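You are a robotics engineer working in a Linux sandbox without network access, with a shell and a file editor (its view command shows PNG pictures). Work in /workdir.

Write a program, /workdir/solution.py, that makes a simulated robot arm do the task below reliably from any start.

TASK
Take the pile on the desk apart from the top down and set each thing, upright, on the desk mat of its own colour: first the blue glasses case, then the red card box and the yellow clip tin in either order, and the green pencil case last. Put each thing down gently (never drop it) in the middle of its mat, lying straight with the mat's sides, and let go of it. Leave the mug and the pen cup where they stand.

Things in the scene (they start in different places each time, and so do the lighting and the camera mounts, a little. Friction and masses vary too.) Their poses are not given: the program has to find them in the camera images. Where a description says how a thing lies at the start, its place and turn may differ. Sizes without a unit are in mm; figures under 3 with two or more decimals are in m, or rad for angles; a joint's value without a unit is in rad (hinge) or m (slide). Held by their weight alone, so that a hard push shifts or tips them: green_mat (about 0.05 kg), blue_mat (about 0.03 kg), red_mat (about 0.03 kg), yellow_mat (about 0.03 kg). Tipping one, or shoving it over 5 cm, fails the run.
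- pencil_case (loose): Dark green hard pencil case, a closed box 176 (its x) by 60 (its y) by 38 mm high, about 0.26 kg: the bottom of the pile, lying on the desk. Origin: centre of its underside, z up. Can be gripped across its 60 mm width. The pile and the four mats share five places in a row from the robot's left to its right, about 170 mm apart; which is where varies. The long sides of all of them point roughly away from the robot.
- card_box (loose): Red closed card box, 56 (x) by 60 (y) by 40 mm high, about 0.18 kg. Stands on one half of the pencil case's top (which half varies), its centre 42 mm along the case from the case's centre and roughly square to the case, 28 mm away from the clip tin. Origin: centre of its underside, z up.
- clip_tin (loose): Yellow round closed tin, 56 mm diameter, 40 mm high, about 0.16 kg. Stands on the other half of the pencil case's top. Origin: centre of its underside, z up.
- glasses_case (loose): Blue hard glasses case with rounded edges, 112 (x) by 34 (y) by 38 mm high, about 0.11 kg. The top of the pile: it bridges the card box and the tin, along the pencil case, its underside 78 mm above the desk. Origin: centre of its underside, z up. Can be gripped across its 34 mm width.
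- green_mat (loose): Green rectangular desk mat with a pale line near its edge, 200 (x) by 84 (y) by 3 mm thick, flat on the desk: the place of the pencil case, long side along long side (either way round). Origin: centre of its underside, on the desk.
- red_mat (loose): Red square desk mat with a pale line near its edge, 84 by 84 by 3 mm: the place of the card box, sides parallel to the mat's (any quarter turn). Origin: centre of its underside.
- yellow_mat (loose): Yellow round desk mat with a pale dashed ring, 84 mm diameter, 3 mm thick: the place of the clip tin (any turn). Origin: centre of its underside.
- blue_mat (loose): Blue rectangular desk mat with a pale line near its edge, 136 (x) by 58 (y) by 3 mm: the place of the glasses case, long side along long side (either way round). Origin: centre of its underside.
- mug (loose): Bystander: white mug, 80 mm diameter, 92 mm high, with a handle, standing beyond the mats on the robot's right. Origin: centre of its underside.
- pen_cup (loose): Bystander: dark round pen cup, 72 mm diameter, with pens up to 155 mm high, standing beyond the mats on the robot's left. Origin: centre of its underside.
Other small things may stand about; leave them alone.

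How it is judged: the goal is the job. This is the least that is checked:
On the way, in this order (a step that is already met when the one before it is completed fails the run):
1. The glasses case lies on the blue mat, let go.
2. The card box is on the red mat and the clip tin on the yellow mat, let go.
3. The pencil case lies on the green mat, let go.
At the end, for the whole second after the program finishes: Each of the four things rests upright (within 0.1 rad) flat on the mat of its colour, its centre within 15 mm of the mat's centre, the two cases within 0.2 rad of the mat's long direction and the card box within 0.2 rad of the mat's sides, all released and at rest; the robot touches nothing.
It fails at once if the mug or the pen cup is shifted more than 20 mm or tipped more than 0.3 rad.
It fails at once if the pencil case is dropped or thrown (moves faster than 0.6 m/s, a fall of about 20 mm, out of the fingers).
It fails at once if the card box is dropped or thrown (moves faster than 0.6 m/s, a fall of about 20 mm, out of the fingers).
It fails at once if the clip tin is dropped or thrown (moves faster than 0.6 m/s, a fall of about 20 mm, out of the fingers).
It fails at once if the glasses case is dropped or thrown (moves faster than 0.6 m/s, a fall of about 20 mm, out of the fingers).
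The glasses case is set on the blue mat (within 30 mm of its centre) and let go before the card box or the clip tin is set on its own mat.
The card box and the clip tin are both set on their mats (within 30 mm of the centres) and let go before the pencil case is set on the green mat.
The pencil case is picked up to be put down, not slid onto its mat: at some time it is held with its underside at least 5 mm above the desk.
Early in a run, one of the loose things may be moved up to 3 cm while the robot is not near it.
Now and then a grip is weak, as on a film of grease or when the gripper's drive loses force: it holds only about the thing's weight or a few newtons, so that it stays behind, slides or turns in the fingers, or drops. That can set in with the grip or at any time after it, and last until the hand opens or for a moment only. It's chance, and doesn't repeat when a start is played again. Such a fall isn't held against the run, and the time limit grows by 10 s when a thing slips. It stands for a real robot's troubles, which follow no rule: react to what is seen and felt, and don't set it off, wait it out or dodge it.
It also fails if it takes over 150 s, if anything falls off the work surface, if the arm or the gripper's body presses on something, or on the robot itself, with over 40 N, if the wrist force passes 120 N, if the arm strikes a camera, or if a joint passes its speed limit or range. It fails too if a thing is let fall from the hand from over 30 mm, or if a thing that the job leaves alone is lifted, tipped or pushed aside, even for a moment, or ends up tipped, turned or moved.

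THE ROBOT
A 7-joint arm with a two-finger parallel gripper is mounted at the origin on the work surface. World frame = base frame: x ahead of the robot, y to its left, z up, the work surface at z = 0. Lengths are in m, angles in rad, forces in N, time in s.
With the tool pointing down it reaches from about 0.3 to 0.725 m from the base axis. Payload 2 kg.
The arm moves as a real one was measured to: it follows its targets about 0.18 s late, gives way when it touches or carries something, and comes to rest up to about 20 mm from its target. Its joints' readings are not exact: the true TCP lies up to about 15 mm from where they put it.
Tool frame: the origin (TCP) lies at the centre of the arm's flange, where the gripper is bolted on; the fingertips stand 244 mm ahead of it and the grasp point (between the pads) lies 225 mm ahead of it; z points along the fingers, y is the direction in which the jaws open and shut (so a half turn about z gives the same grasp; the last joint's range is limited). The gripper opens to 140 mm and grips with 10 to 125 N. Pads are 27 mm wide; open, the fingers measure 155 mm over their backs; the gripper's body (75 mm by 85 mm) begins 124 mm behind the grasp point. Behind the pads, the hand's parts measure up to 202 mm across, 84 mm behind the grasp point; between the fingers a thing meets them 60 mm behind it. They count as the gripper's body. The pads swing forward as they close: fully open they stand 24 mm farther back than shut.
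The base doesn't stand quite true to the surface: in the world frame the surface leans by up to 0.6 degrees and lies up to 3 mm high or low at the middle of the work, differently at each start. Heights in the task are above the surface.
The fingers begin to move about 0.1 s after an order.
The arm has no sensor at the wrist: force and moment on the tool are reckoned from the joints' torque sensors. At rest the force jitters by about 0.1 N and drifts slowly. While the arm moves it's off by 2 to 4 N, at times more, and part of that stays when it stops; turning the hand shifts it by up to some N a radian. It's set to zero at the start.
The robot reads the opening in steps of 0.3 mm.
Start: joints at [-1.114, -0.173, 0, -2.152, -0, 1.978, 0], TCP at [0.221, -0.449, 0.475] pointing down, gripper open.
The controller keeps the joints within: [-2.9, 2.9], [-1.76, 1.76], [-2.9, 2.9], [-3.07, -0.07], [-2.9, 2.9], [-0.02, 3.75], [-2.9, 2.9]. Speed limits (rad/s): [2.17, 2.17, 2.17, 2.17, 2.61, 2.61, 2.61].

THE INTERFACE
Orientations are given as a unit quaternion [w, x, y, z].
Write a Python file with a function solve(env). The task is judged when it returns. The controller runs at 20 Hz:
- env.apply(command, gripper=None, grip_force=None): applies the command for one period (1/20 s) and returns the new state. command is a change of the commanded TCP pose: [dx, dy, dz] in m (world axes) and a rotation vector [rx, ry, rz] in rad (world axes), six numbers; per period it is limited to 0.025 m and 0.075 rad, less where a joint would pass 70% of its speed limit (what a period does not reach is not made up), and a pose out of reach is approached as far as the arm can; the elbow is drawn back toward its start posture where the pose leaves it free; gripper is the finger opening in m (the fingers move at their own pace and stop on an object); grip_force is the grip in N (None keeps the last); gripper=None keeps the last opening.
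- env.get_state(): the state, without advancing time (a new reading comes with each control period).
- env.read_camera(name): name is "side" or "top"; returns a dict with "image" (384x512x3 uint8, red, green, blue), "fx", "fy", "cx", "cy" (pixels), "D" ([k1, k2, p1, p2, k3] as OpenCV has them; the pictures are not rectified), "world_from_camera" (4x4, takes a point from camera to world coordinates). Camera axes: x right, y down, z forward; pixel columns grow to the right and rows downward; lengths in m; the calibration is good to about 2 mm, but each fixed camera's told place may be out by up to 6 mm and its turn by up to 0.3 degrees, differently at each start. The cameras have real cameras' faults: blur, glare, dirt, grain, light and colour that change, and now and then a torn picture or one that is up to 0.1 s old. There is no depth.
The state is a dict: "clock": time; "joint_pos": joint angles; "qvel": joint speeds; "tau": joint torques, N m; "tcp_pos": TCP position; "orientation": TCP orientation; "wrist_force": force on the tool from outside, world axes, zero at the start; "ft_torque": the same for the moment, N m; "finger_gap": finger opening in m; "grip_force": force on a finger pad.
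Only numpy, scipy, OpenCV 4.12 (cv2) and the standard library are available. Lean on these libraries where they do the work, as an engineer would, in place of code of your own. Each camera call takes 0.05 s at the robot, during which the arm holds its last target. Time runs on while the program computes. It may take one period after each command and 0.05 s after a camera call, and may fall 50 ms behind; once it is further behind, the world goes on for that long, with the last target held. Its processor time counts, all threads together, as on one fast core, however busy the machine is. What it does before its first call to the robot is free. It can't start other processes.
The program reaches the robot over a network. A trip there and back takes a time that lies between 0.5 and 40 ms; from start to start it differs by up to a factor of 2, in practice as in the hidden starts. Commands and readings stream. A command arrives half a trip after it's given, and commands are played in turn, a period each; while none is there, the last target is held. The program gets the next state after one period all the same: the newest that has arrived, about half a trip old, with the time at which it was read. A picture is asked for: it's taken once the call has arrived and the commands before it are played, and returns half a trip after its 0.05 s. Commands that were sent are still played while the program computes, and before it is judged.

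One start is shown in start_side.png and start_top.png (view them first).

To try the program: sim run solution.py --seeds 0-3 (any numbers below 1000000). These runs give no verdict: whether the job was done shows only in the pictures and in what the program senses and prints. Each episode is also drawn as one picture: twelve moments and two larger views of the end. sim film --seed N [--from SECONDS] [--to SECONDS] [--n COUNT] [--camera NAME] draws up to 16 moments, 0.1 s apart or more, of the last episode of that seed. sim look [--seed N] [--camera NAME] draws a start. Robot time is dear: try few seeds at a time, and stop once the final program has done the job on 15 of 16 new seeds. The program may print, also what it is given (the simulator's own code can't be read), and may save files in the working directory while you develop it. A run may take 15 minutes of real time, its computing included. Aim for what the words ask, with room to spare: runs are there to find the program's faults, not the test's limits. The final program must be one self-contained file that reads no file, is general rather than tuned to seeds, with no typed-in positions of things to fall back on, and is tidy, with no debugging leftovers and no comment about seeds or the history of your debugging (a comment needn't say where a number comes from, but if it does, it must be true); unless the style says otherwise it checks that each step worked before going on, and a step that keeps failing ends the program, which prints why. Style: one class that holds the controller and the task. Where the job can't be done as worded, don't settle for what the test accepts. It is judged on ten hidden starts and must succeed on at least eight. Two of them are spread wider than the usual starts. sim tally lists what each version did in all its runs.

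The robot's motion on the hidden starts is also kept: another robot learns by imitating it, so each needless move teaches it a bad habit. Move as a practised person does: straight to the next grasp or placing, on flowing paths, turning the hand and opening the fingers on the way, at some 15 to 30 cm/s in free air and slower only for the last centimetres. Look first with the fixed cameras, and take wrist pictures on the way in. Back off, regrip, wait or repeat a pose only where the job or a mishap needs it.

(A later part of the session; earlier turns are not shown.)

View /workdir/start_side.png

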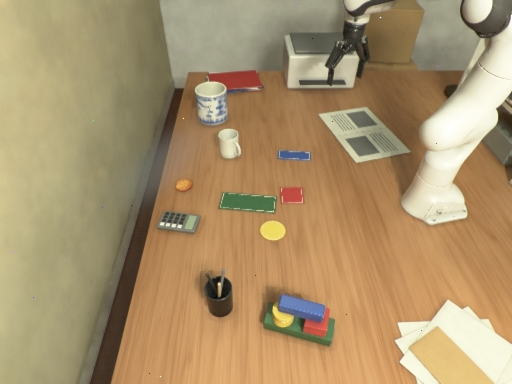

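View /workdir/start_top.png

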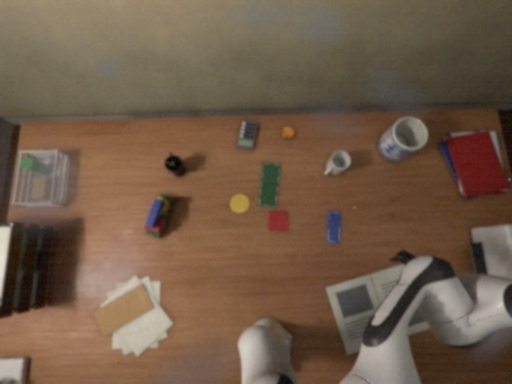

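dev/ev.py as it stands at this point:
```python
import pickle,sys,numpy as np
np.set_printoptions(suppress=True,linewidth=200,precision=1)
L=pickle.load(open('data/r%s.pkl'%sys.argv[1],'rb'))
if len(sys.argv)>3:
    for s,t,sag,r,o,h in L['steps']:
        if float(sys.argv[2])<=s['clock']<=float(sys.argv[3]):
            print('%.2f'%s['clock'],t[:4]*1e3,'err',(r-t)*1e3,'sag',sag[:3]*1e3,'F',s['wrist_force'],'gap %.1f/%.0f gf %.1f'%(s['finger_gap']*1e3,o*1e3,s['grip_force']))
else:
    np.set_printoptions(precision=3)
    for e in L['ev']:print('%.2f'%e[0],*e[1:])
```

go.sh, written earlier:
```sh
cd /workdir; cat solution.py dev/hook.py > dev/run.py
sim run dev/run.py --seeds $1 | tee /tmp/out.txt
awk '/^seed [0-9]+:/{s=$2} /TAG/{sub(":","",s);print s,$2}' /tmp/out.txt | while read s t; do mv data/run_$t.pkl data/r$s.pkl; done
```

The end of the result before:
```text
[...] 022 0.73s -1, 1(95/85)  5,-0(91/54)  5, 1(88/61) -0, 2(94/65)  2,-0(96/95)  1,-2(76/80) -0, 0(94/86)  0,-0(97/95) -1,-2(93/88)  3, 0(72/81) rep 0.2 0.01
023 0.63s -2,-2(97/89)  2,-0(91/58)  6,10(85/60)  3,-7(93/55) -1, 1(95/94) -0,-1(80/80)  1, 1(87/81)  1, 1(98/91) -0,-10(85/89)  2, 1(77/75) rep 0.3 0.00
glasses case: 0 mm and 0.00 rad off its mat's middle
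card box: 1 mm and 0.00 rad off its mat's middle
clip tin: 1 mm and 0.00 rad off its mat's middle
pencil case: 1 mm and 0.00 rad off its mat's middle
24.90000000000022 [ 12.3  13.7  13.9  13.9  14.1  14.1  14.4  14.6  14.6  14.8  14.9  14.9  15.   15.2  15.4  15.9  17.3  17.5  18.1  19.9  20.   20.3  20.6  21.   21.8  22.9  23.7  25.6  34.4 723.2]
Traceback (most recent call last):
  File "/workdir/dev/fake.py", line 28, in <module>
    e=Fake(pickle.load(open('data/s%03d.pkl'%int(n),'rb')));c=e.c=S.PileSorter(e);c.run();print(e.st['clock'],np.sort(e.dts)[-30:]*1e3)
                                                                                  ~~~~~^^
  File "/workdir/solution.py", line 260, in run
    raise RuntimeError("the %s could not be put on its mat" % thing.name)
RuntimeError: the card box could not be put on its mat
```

```bash
cd /workdir; mkdir -p data/old; mv data/r[0-9].pkl data/old; bash dev/go.sh 1,3,5,6 | grep -v "TAG\|drawn"; for s in 1 3; do python3 dev/ev.py $s | grep -v "clue hand" | cut -c1-150; done
```

```text
seed 1: ran (34.83 s, 0.38 s of it while the program computed)
  peaks (forces smoothed over 0.04 s; joint_speed as a share of its limit): {'wrist_N': 8.37, 'joint_speed': 0.39}
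  printed:
    glasses case: 0 mm and 0.00 rad off its mat's middle
    card box: 2 mm and 0.01 rad off its mat's middle
    clip tin: 2 mm and 0.00 rad off its mat's middle
    pencil case: 4 mm and 0.00 rad off its mat's middle
seed 3: ran (34.62 s, 0.32 s of it while the program computed)
  peaks (forces smoothed over 0.04 s; joint_speed as a share of its limit): {'wrist_N': 6.91, 'joint_speed': 0.34}
  printed:
    glasses case: 1 mm and 0.01 rad off its mat's middle
    card box: 6 mm and 0.01 rad off its mat's middle
    clip tin: 5 mm and 0.00 rad off its mat's middle
    pencil case: 5 mm and 0.01 rad off its mat's middle
seed 5: ran (36.69 s, 0.49 s of it while the program computed)
  peaks (forces smoothed over 0.04 s; joint_speed as a share of its limit): {'wrist_N': 8.48, 'joint_speed': 0.39}
  printed:
    glasses case: 5 mm and 0.00 rad off its mat's middle
    card box: 1 mm and 0.01 rad off its mat's middle
    clip tin: 4 mm and 0.00 rad off its mat's middle
    pencil case: 2 mm and 0.00 rad off its mat's middle
seed 6: ran (34.13 s, 0.38 s of it while the program computed)
  peaks (forces smoothed over 0.04 s; joint_speed as a share of its limit): {'wrist_N': 5.4, 'joint_speed': 0.53}
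  printed:
    glasses case: 5 mm and 0.00 rad off its mat's middle
    card box: 5 mm and 0.00 rad off its mat's middle
    clip tin: 4 mm and 0.00 rad off its mat's middle
    pencil case: 4 mm and 0.00 rad off its mat's middle
4 run
0.17 track blue mat 0 step [0.3 0.4 0.3] score 0.94 seen 0.67 sur 0 [0.1 0.2 0.  1.3] side
0.17 travel [ 0.627 -0.066  0.109  0.342]
2.29 track glasses case 2 step [-0.  -0.2 -1.4] score 0.96 seen 0.70 sur 0 [-0.  -0.1  0.  -5.1] side
2.39 track blue mat 2 step [0.3 0.2 0. ] score 0.94 seen 0.67 sur 0 [0.1 0.  0.  0.1] side
3.13 track glasses case 3 step [ 0.1 -0.3 -0.7] score 0.96 seen 0.70 sur 0 [ 0.  -0.1  0.  -2. ] side
3.18 track blue mat 3 step [-2.3  0.2  1. ] score 0.94 seen 0.52 sur 0 [-0.2  0.1  0.   1.9] side
3.67 track glasses case 4 step [-0.  -1.1  1.3] score 0.95 seen 0.57 sur 0 [-0.  -0.2  0.   1.2] side
4.08 end arrived [ 2.4 -2.4  8.3 10.4]
5.17 inhand 5 [ 3.6 -1.7  1.9] score 0.92 seen 0.44 [  1.3   0.  -32.1   0. ] [2.  2.9]
5.17 clue FEEL [0. 0. 1.] innov -0.5 sd 3.0 [0.1 5.5 0.5]
5.17 HOLD glasses case [  1.3   0.  -32.1   0. ] gap 32.4 f 40.8 score 0.92 seen 0.44
5.17 travel [ 0.56  -0.425  0.019  0.034]
5.17 track blue mat 5 step [ -4.7 -17.4   0.9] score 0.91 seen 0.37 sur 9 [-0.3 -1.9  0.  25.5] side
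5.78 track blue mat 6 step [ -4.5 -16.2  -2.9] score 0.91 seen 0.37 sur 6 [-0.3 -1.5  0.  20.3] side
5.83 inhand 6 [ 2.4 -1.8  2. ] score 0.93 seen 0.43 [  2.1   0.  -31.2   0. ] [1.7 2.2]
6.57 track blue mat 7 step [ -7.  -13.2  -1.9] score 0.83 seen 0.25 sur 4 [-0.7 -0.6  0.  -0.6] side
6.62 inhand 7 [2.4 1.8 6.8] score 0.89 seen 0.29 [  2.4   0.  -31.4   0. ] [1.7 2.1]
7.06 track blue mat 8 step [ -6.9 -17.4  -3.9] score 0.75 seen 0.26 sur 5 [-0.6 -0.6  0.  -0.1] side
7.11 inhand 8 [ 1.4  1.4 -3. ] score 0.88 seen 0.24 [  2.6   0.  -31.5   0. ] [1.7 2.1]
8.06 end touched [-1.4 -1.3 16.3 -4.9]
8.06 clue FEEL [0. 0. 1.] innov -0.3 sd 2.2 [ 4.2  6.  -1.1]
8.35 LETGO glasses case [-1.3 -1.3  3.  -4.5]
8.35 travel [ 0.669 -0.051  0.066  0.379]
9.25 track card box 10 step [ 0.7  0.1 -2.1] score 0.89 seen 0.97 sur 1 [  0.4   0.1   0.  -12.3] side
9.30 track red mat 10 step [-0.1 -0.8 -0.9] score 0.76 seen 0.99 sur 1 [-0.  -0.4  0.  -4.4] side
9.35 track blue mat 10 step [ -5.3 -17.    2. ] score 0.79 seen 0.25 sur 4 [-0.7 -0.6  0.  -3. ] side
9.40 track glasses case 10 step [2.4 0.6 1.7] score 0.86 seen 0.20 sur 0 [0. 0. 0. 0.] side
10.05 track card box 11 step [ 0.  -0.1 -0.1] score 0.89 seen 0.97 sur 0 [ 0.  -0.1  0.  -0.5] side
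10.10 track red mat 11 step [0.3 0.1 0.6] score 0.76 seen 0.96 sur 0 [0.1 0.  0.  2. ] side
10.15 track blue mat 11 step [  2.7 -14.6   1.9] score 0.76 seen 0.10 sur 1 [0. 0. 0. 0.] side
10.20 track glasses case 11 step [ 2.7 -0.7 -1. ] score 0.87 seen 0.21 sur 0 [ 0. -0.  0. -0.] side
10.59 track card box 12 step [ 0.4  0.4 -0.1] score 0.89 seen 0.80 sur 0 [ 0.1  0.1  0.  -0.7] side
10.99 end arrived [-1.6 -4.3  9.1 -1.4]
12.08 inhand 13 [-0.1  2.5  1.6] score 0.76 seen 0.47 [ -2.    0.  -32.2  -0. ] [1.4 1.8]
12.08 clue FEEL [0. 0. 1.] innov 1.5 sd 1.9 [0.1 7.1 1.3]
12.08 HOLD card box [ -2.    0.  -32.2  -0. ] gap 58.3 f 42.3 score 0.76 seen 0.47
12.08 travel [ 0.413  0.221  0.019 -0.013]
12.08 track red mat 13 step [-0.1 -0.4 -0.4] score 0.76 seen 0.97 sur 0 [-0.  -0.1  0.  -1. ] side
12.93 track red mat 14 step [-0.1 -0.4 -0.3] score 0.76 seen 0.98 sur 0 [-0.  -0.1  0.  -0.8] side
12.97 inhand 14 [ 1.5  2.7 -2.2] score 0.74 seen 0.49 [ -1.1   0.  -32.8  -0. ] [1.1 1.6]
13.72 track red mat 15 step [ 0.1 -0.2 -0.1] score 0.76 seen 0.98 sur 0 [ 0.  -0.   0.  -0.3] side
13.78 inhand 15 [-1.4 -2.4 -0.1] score 0.69 seen 0.48 [ -1.6   0.  -32.3  -0. ] [1.  1.5]
14.22 track red mat 16 step [0.8 1.1 2.6] score 0.79 seen 0.77 sur 2 [0.1 0.1 0.  3. ] side
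14.28 inhand 16 [-3.9 -5.3 -2.2] score 0.72 seen 0.34 [ -2.7   0.  -31.9  -0. ] [1.  1.6]
15.22 end touched [-2.7  1.8 17.6 -4. ]
15.22 clue FEEL [0. 0. 1.] innov -1.6 sd 1.8 [-0.8  2.1 -0. ]
15.52 LETGO card box [-1.8  1.4  3.  -7.5]
15.52 travel [ 0.589 -0.066  0.067  0.306]
16.11 track clip tin 18 step [ 0.6 -4.8 -1.5] score 0.89 seen 1.00 sur 8 [  0.5  -3.6   0.  -12.3] side
16.16 track yellow mat 18 step [ 0.2 -0.2 -3.6] score 0.90 seen 1.00 sur 0 [  0.1  -0.1   0.  -15.9] side
16.21 track red mat 18 step [0.7 2.  2.8] score 0.53 seen 0.49 sur 3 [0. 0. 0. 0.] side
16.26 track card box 18 step [ 1.2 -0.4  2.9] score 0.80 seen 0.15 sur 0 [ 0.1 -0.   0.   0.2] side
16.95 track clip tin 19 step [-0.2  0.5  2.6] score 0.89 seen 1.00 sur 0 [-0.1  0.2  0.  12. ] side
17.00 track yellow mat 19 step [0. 0. 0.] score 0.00 seen 0.00 sur 0 [0. 0. 0. 0.] side
17.05 track red mat 19 step [0.1 2.4 2.1] score 0.65 seen 0.49 sur 4 [-0.   0.2  0.   2.4] side
17.10 track card box 19 step [ 2.7  0.  -1.2] score 0.87 seen 0.28 sur 1 [ 0.4 -0.   0.   0.7] side
17.45 track clip tin 20 step [-0.5  0.3  4. ] score 0.91 seen 0.75 sur 0 [-0.1  0.1  0.   9.6] side
17.90 end arrived [-0.3  2.9 11.6 -6.3]
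18.50 inhand 21 [-0.9  3.4  8.4] score 0.71 seen 0.46 [ -2.3   0.  -30.3   0. ] [1.6 1.8]
18.50 clue FEEL [0. 0. 1.] innov 1.3 sd 1.9 [0.7 5.8 1.1]
18.50 HOLD clip tin [ -2.3   0.  -30.3   0. ] gap 54.1 f 41.1 score 0.71 seen 0.46
18.50 travel [ 0.454 -0.263  0.017  0.302]
18.50 track yellow mat 21 step [-0.3  0.3 -2.8] score 0.90 seen 1.00 sur 0 [-0.1  0.1  0.  -9.6] side
19.34 track yellow mat 22 step [-0.5  0.1 -1. ] score 0.90 seen 0.98 sur 0 [-0.1  0.   0.  -2. ] side
19.39 inhand 22 [-0.1 -0.9  0.9] score 0.78 seen 0.39 [ -2.3   0.  -30.2   0. ] [1.4 1.7]
19.83 track yellow mat 23 step [ 2.1 -1.3 -0.7] score 0.82 seen 0.60 sur 1 [ 0.2 -0.1  0.  -3.2] side
19.88 inhand 23 [-2.   1.1  4.9] score 0.70 seen 0.22 [ -2.7   0.  -30.2   0. ] [1.4 1.7]
20.88 end touched [-1.4 -3.7 13.6 -6. ]
20.88 clue FEEL [0. 0. 1.] innov 2.4 sd 1.9 [3.3 6.4 0.3]
21.18 LETGO clip tin [ -0.8  -2.1   3.  291.7]
21.18 travel [ 0.6   -0.076  0.028  0.308]
22.18 track pencil case 25 step [-1.2  0.9  1.5] score 0.95 seen 0.92 sur 2 [-0.8  0.8  0.  10.4] side
22.23 track green mat 25 step [-0.   0.1 -0. ] score 0.97 seen 0.71 sur 0 [-0.   0.1  0.  -0.1] side
22.27 track yellow mat 25 step [ 0.9 -0.3 -4.5] score 0.67 seen 0.55 sur 0 [ 0.1 -0.   0.  -5.5] side
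22.32 track clip tin 25 step [ 3.6 17.3  0.1] score 0.64 seen 0.19 sur 5 [ 0.2  0.1  0.  -0. ] side
22.68 track pencil case 26 step [0.2 0.1 0.5] score 0.94 seen 0.83 sur 0 [0.1 0.  0.  1.8] side
23.12 end arrived [-3.8 -0.9 10.8  0.2]
23.87 inhand 27 [ 2.3 -3.9  0.6] score 0.93 seen 0.65 [ 27.4   0.  -28.7  -0. ] [1.6 1.3]
23.87 clue FEEL [0. 0. 1.] innov -1.8 sd 1.5 [-0.4  6.1  0.5]
23.87 HOLD pencil case [ 27.4   0.  -28.7  -0. ] gap 58.3 f 42.9 score 0.93 seen 0.65
23.87 travel [ 0.603  0.251  0.016 -0.035]
23.87 track green mat 27 step [-0.1  0.2  0.1] score 0.97 seen 0.71 sur 0 [-0.   0.1  0.   0.5] side
24.56 track green mat 28 step [-0.   0.2  0.1] score 0.97 seen 0.71 sur 0 [-0.   0.   0.   0.4] side
24.61 inhand 28 [0.8 2.7 2.8] score 0.92 seen 0.67 [ 27.7   0.  -29.8  -0. ] [1.2 1. ]
25.35 track green mat 29 step [-0.  0.  0.] score 0.97 seen 0.72 sur 0 [-0.   0.   0.   0.1] side
25.40 inhand 29 [-0.9  3.6  1.4] score 0.95 seen 0.80 [ 27.1   0.  -31.5  -0. ] [1.  0.9]
26.05 track green mat 30 step [ 0.2 -0.   0. ] score 0.97 seen 0.37 sur 0 [ 0. -0.  0.  0.] side
26.10 inhand 30 [-1.5  4.5  3.5] score 0.97 seen 0.46 [ 26.3   0.  -32.9  -0. ] [0.9 1. ]
26.95 end touched [ 2.3 -1.  14.9 -0.9]
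26.95 clue FEEL [0. 0. 1.] innov 1.1 sd 1.2 [-3.   5.   1.6]
27.25 LETGO pencil case [ 4.1 -1.1  3.  -1.1]
27.25 travel [ 0.605  0.251  0.233 -0.034]
28.60 end arrived [  2.5  -2.6 -10.4  -8.8]
29.08 track blue mat 32 step [ -5.6 -13.4  -4.5] score 0.86 seen 0.11 sur 4 [-0.2 -0.5  0.  -1. ] top
29.08 track red mat 32 step [0.1 2.1 2.1] score 0.64 seen 0.33 sur 3 [-0.   0.1  0.   1.6] top
29.08 track yellow mat 32 step [0.9 0.2 1. ] score 0.81 seen 0.67 sur 0 [0.2 0.  0.  1.9] top
29.08 track green mat 32 step [-0.1  0.1  0.1] score 0.94 seen 0.24 sur 0 [-0.   0.   0.   0.1] top
29.08 track glasses case 32 step [ -5.1 -11.9  -5.2] score 0.81 seen 0.06 sur 2 [0. 0. 0. 0.] top
29.08 track card box 32 step [ 2.4  0.1 -1.5] score 0.87 seen 0.20 sur 1 [0.2 0.  0.  0.4] top
29.08 track clip tin 32 step [ 4.5  4.3 -1.6] score 0.86 seen 0.09 sur 2 [0. 0. 0. 0.] top
29.08 track pencil case 32 step [-1.2  2.9 -0. ] score 0.95 seen 0.20 sur 4 [-0.   0.7  0.   0. ] top
29.08 DONE
29.08 travel [ 0.607  0.252  0.25  -0.042]
29.43 end arrived [ -0.4  -1.7 -13.4  -3.5]
29.43 travel [ 0.25 -0.42  0.27 -0.5 ]
32.93 end arrived [-0.4  8.4  1.  -2.4]
0.17 track blue mat 0 step [ 0.   0.1 -0.4] score 0.93 seen 0.59 sur 0 [ 0.   0.   0.  -1.2] side
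0.17 travel [ 0.471  0.21   0.109 -0.044]
2.41 track glasses case 2 step [-0.  -0.4  0.2] score 0.96 seen 0.74 sur 0 [-0.  -0.2  0.   1.2] side
2.46 track blue mat 2 step [ 0.3  0.1 -0.5] score 0.92 seen 0.61 sur 0 [ 0.1  0.   0.  -1.6] side
3.20 track glasses case 3 step [-0.1  0.   0.2] score 0.96 seen 0.74 sur 0 [-0.   0.   0.   0.6] side
3.25 track blue mat 3 step [ 1.  -0.1  1.6] score 0.92 seen 0.63 sur 0 [ 0.3 -0.   0.   4.4] side
3.69 track glasses case 4 step [ 0.1  0.6 -0.8] score 0.96 seen 0.64 sur 0 [ 0.   0.1  0.  -1.5] side
4.14 end arrived [ 3.  -1.3  6.1  5.2]
4.69 inhand 5 [ 1.6  2.3 -2.7] score 0.96 seen 0.53 [  2.4   0.  -31.4   0. ] [1.5 2. ]
4.69 clue FEEL [0. 0. 1.] innov 2.4 sd 2.1 [-2.4  6.2  3. ]
4.69 HOLD glasses case [  2.4   0.  -31.4   0. ] gap 32.6 f 39.4 score 0.96 seen 0.53
4.69 travel [ 0.429 -0.435  0.018 -0.007]
4.69 track blue mat 5 step [-19.5   1.3  -2.4] score 0.00 seen 0.05 sur 4 [0. 0. 0. 0.] side
6.24 track blue mat 6 step [-20.   -0.2   0.4] score 0.80 seen 0.30 sur 20 [-2.3 -0.   0.  -0.5] side
6.29 inhand 6 [ 0.3 -0.1 -4. ] score 0.95 seen 0.49 [  2.5   0.  -31.4   0. ] [1.4 1.7]
7.03 track blue mat 7 step [-16.3   4.7   0.2] score 0.85 seen 0.25 sur 11 [-1.4  0.1  0.  -4.3] side
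7.08 inhand 7 [ 0.5 -0.4 -5.1] score 0.93 seen 0.34 [  2.5   0.  -31.3   0. ] [1.5 1.7]
7.53 track blue mat 8 step [-11.2  -5.5  -1.4] score 0.71 seen 0.19 sur 3 [-0.5 -0.   0.  -4.9] side
7.58 inhand 8 [ 0.7  0.7 -8.5] score 0.85 seen 0.20 [  2.6   0.  -31.4   0. ] [1.6 1.8]
8.47 end touched [ -2.8  -3.6  14.2 -12. ]
8.47 clue FEEL [0. 0. 1.] innov 1.8 sd 1.9 [4.7 5.9 4.2]
8.77 LETGO glasses case [ -1.5  -0.5   3.  -10. ]
8.77 travel [ 0.43   0.208  0.066 -0.015]
10.52 track card box 10 step [-0.1 -1.3  0.5] score 0.92 seen 0.99 sur 2 [-0.1 -1.   0.   3.5] side
10.57 track red mat 10 step [0.  0.1 0.3] score 0.79 seen 1.00 sur 0 [0.  0.  0.  1.4] side
10.62 track blue mat 10 step [-11.1  -8.8  -5.1] score 0.69 seen 0.10 sur 1 [-0.1 -0.1  0.  -1.2] side
10.67 track glasses case 10 step [2.3 1.2 0.7] score 0.85 seen 0.17 sur 0 [0. 0. 0. 0.] side
11.32 track card box 11 step [ 0.  -0.5  0.9] score 0.92 seen 0.99 sur 0 [ 0.  -0.2  0.   4.4] side
11.37 track red mat 11 step [-0.   0.   0.1] score 0.79 seen 1.00 sur 0 [-0.   0.   0.   0.4] side
11.42 track blue mat 11 step [-11.1  -8.7  -5.4] score 0.66 seen 0.08 sur 1 [0. 0. 0. 0.] side
11.47 track glasses case 11 step [2.  1.3 1.8] score 0.82 seen 0.14 sur 0 [0. 0. 0. 0.] side
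11.86 track card box 12 step [-0.   0.2  0.1] score 0.92 seen 0.75 sur 0 [-0.   0.   0.   0.4] side
12.31 end arrived [ 4.4 -5.9  9.2  3.1]
12.95 inhand 13 [ 3.1 -0.5 -3.8] score 0.84 seen 0.49 [  1.9   0.  -27.7  -0. ] [1.3 1.7]
12.95 clue FEEL [0. 0. 1.] innov 0.0 sd 1.9 [-1.3  5.5  3.2]
12.95 HOLD card box [  1.9   0.  -27.7  -0. ] gap 58.6 f 41.6 score 0.84 seen 0.49
12.95 travel [ 0.617 -0.248  0.015  0.19 ]
12.95 track red mat 13 step [-0.1 -0.1 -0.3] score 0.79 seen 1.00 sur 0 [-0.  -0.   0.  -0.7] side
14.14 track red mat 14 step [ 0.1 -0.1 -0. ] score 0.79 seen 1.00 sur 0 [ 0. -0.  0. -0.] side
14.19 inhand 14 [ 1.1  0.6 -1.9] score 0.80 seen 0.56 [  2.4   0.  -27.9  -0. ] [1.  1.5]
14.94 track red mat 15 step [-1.1 -0.4  2.5] score 0.81 seen 0.84 sur 1 [-0.1 -0.   0.   2.9] side
14.99 inhand 15 [ 1.3  1.9 -4.2] score 0.75 seen 0.40 [  2.8   0.  -28.3  -0. ] [1.1 1.5]
15.44 track red mat 16 step [-1.2 -0.1  2.4] score 0.71 seen 0.61 sur 1 [-0.1  0.   0.   3.1] side
15.49 inhand 16 [ 2.  -0.2 -4.5] score 0.66 seen 0.22 [  3.1   0.  -28.2  -0. ] [1.2 1.6]
16.24 end touched [-0.4 -0.5 17.1 -6.6]
16.24 clue FEEL [0. 0. 1.] innov -1.1 sd 1.7 [1.7 7.5 3.6]
16.53 LETGO card box [-0.  -5.2  3.  -8.6]
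16.53 travel [0.516 0.212 0.067 0.263]
17.88 track clip tin 18 step [-0.5 -0.3  2. ] score 0.94 seen 1.00 sur 0 [-0.4 -0.2  0.  13.4] side
17.93 track yellow mat 18 step [ 0.   0.3 -0.2] score 0.95 seen 1.00 sur 0 [ 0.   0.2  0.  -1.1] side
17.98 track red mat 18 step [-1.7  1.9  0.7] score 0.58 seen 0.42 sur 1 [0. 0. 0. 0.] side
18.02 track card box 18 step [ 1.2 -3.3  1.6] score 0.81 seen 0.13 sur 0 [ 0.1 -0.   0.   0.1] side
18.67 track clip tin 19 step [-0.1  0.3  1.3] score 0.93 seen 1.00 sur 0 [-0.   0.1  0.   6.3] side
18.72 track yellow mat 19 step [0.1 0.1 0.3] score 0.95 seen 1.00 sur 0 [0. 0. 0. 1.] side
18.77 track red mat 19 step [-1.8  3.3  0.3] score 0.67 seen 0.39 sur 2 [-0.1  0.1  0.   1.1] side
18.82 track card box 19 step [ 0.3 -2.8  4.2] score 0.86 seen 0.36 sur 1 [ 0.2 -0.2  0.   0.6] side
19.22 track clip tin 20 step [-0.2  1.1  0.1] score 0.93 seen 0.77 sur 1 [-0.1  0.3  0.  -0.7] side
19.67 end arrived [ 3.2 -5.5  6.4  2.2]
20.32 inhand 21 [ 0.3  2.8 -1.2] score 0.86 seen 0.38 [ -2.8   0.  -31.1   0. ] [1.6 1.8]
20.32 clue FEEL [0. 0. 1.] innov 0.9 sd 2.0 [-1.4  6.3  3.5]
20.32 HOLD clip tin [ -2.8   0.  -31.1   0. ] gap 54.1 f 40.7 score 0.86 seen 0.38
20.32 travel [0.427 0.369 0.018 0.263]
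20.32 track yellow mat 21 step [0.1 0.5 0.6] score 0.95 seen 1.00 sur 0 [0.  0.1 0.  1.7] side
20.96 track yellow mat 22 step [-0.1  0.3  0.2] score 0.95 seen 1.00 sur 0 [-0.   0.1  0.   0.6] side
21.01 inhand 22 [ 0.2  1.8 -5.2] score 0.86 seen 0.37 [ -2.6   0.  -31.6   0. ] [1.3 1.7]
21.45 track yellow mat 23 step [-0.1  1.  -3.3] score 0.93 seen 0.85 sur 1 [-0.   0.1  0.  -5.2] side
21.50 inhand 23 [-6.5  0.2 -2.3] score 0.84 seen 0.23 [ -5.2   0.  -31.5   0. ] [1.2 1.8]
22.45 end touched [ 0.3  0.9 12.7 -1.7]
22.45 clue FEEL [0. 0. 1.] innov 3.3 sd 1.9 [-2.9  6.3  4.6]
22.74 LETGO clip tin [  4.5   1.8   3.  217.8]
22.74 travel [0.474 0.21  0.028 0.001]
23.59 track pencil case 25 step [-0.1 -1.3  0.2] score 0.96 seen 0.56 sur 2 [-0.  -0.6  0.  -2.2] side
23.64 track green mat 25 step [ 0.8 -0.3  0.1] score 0.95 seen 0.93 sur 0 [ 0.4 -0.2  0.   0.3] side
23.69 track yellow mat 25 step [-0.8  0.6 -0.3] score 0.81 seen 0.64 sur 2 [-0.1  0.1  0.   0.2] side
23.74 track clip tin 25 step [ 2.4  3.7 -0.9] score 0.86 seen 0.07 sur 1 [0. 0. 0. 0.] side
24.09 track pencil case 26 step [ 0.1 -0.3 -0.1] score 0.96 seen 0.80 sur 0 [ 0.  -0.1  0.  -0.4] side
24.49 end arrived [ -1.2  -1.3  17.  -11. ]
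25.13 inhand 27 [ 2.2 -1.8 -0.6] score 0.97 seen 0.79 [  0.1   0.  -25.5  -0. ] [1.2 1.2]
25.13 clue FEEL [0. 0. 1.] innov -1.3 sd 1.4 [-1.2  6.6  3.6]
25.13 HOLD pencil case [  0.1   0.  -25.5  -0. ] gap 58.6 f 42.1 score 0.97 seen 0.79
25.13 travel [ 0.616 -0.061  0.012 -0.161]
25.13 track green mat 27 step [ 0.7 -0.1  0.3] score 0.95 seen 0.92 sur 0 [ 0.2 -0.   0.   1.1] side
26.18 track green mat 28 step [-0.2 -0.2  0. ] score 0.95 seen 0.81 sur 0 [-0.  -0.   0.   0.1] side
26.23 inhand 28 [1.4 1.1 0.5] score 0.96 seen 0.83 [  0.8   0.  -26.1  -0. ] [1. 1.]
26.67 track green mat 29 step [-0.8 -0.6  0.7] score 0.92 seen 0.19 sur 0 [-0.  0.  0. -0.] side
26.72 inhand 29 [-0.5  2.3 -0.1] score 0.90 seen 0.41 [  0.5   0.  -26.7  -0. ] [1. 1.]
27.52 end touched [ 0.7 -3.3 15.6 -6.4]
27.52 clue FEEL [0. 0. 1.] innov 0.4 sd 1.2 [0.7 6.6 3.8]
27.82 LETGO pencil case [ 1.7 -4.8  3.  -8.4]
27.82 travel [ 0.616 -0.061  0.116 -0.16 ]
28.72 end arrived [ 4.4  1.4 -0.7  8.1]
29.20 track blue mat 31 step [-14.4   0.1   0.6] score 0.93 seen 0.27 sur 8 [-1.7 -0.1  0.   6. ] top
29.20 track red mat 31 step [-0.8  2.4  0.1] score 0.56 seen 0.29 sur 1 [0. 0. 0. 0.] top
29.20 track yellow mat 31 step [-0.4  0.6  0.9] score 0.87 seen 0.68 sur 1 [-0.1  0.1  0.   0.9] top
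29.20 track green mat 31 step [-1.3  1.7  0.7] score 0.92 seen 0.28 sur 1 [-0.1  0.1  0.   0.5] top
29.20 track glasses case 31 step [ 6.1  3.6 -5.4] score 0.93 seen 0.20 sur 1 [ 0.1  0.1  0.  -0. ] top
29.20 track card box 31 step [-0.1  1.5  0.7] score 0.70 seen 0.05 sur 0 [0. 0. 0. 0.] top
29.20 track clip tin 31 step [ 2.1 -0.3  5. ] score 0.92 seen 0.23 sur 1 [ 0.4 -0.1  0.   0.1] top
29.20 track pencil case 31 step [0.4 1.8 1.1] score 0.95 seen 0.22 sur 1 [0.1 0.2 0.  0.8] top
29.20 DONE
29.20 travel [ 0.618 -0.061  0.25  -0.152]
30.30 end arrived [-1.1  2.1 -8.9  6.8]
30.30 travel [ 0.25 -0.42  0.27 -0.5 ]
32.85 end arrived [  7.9   9.4   2.1 -12.5]
```

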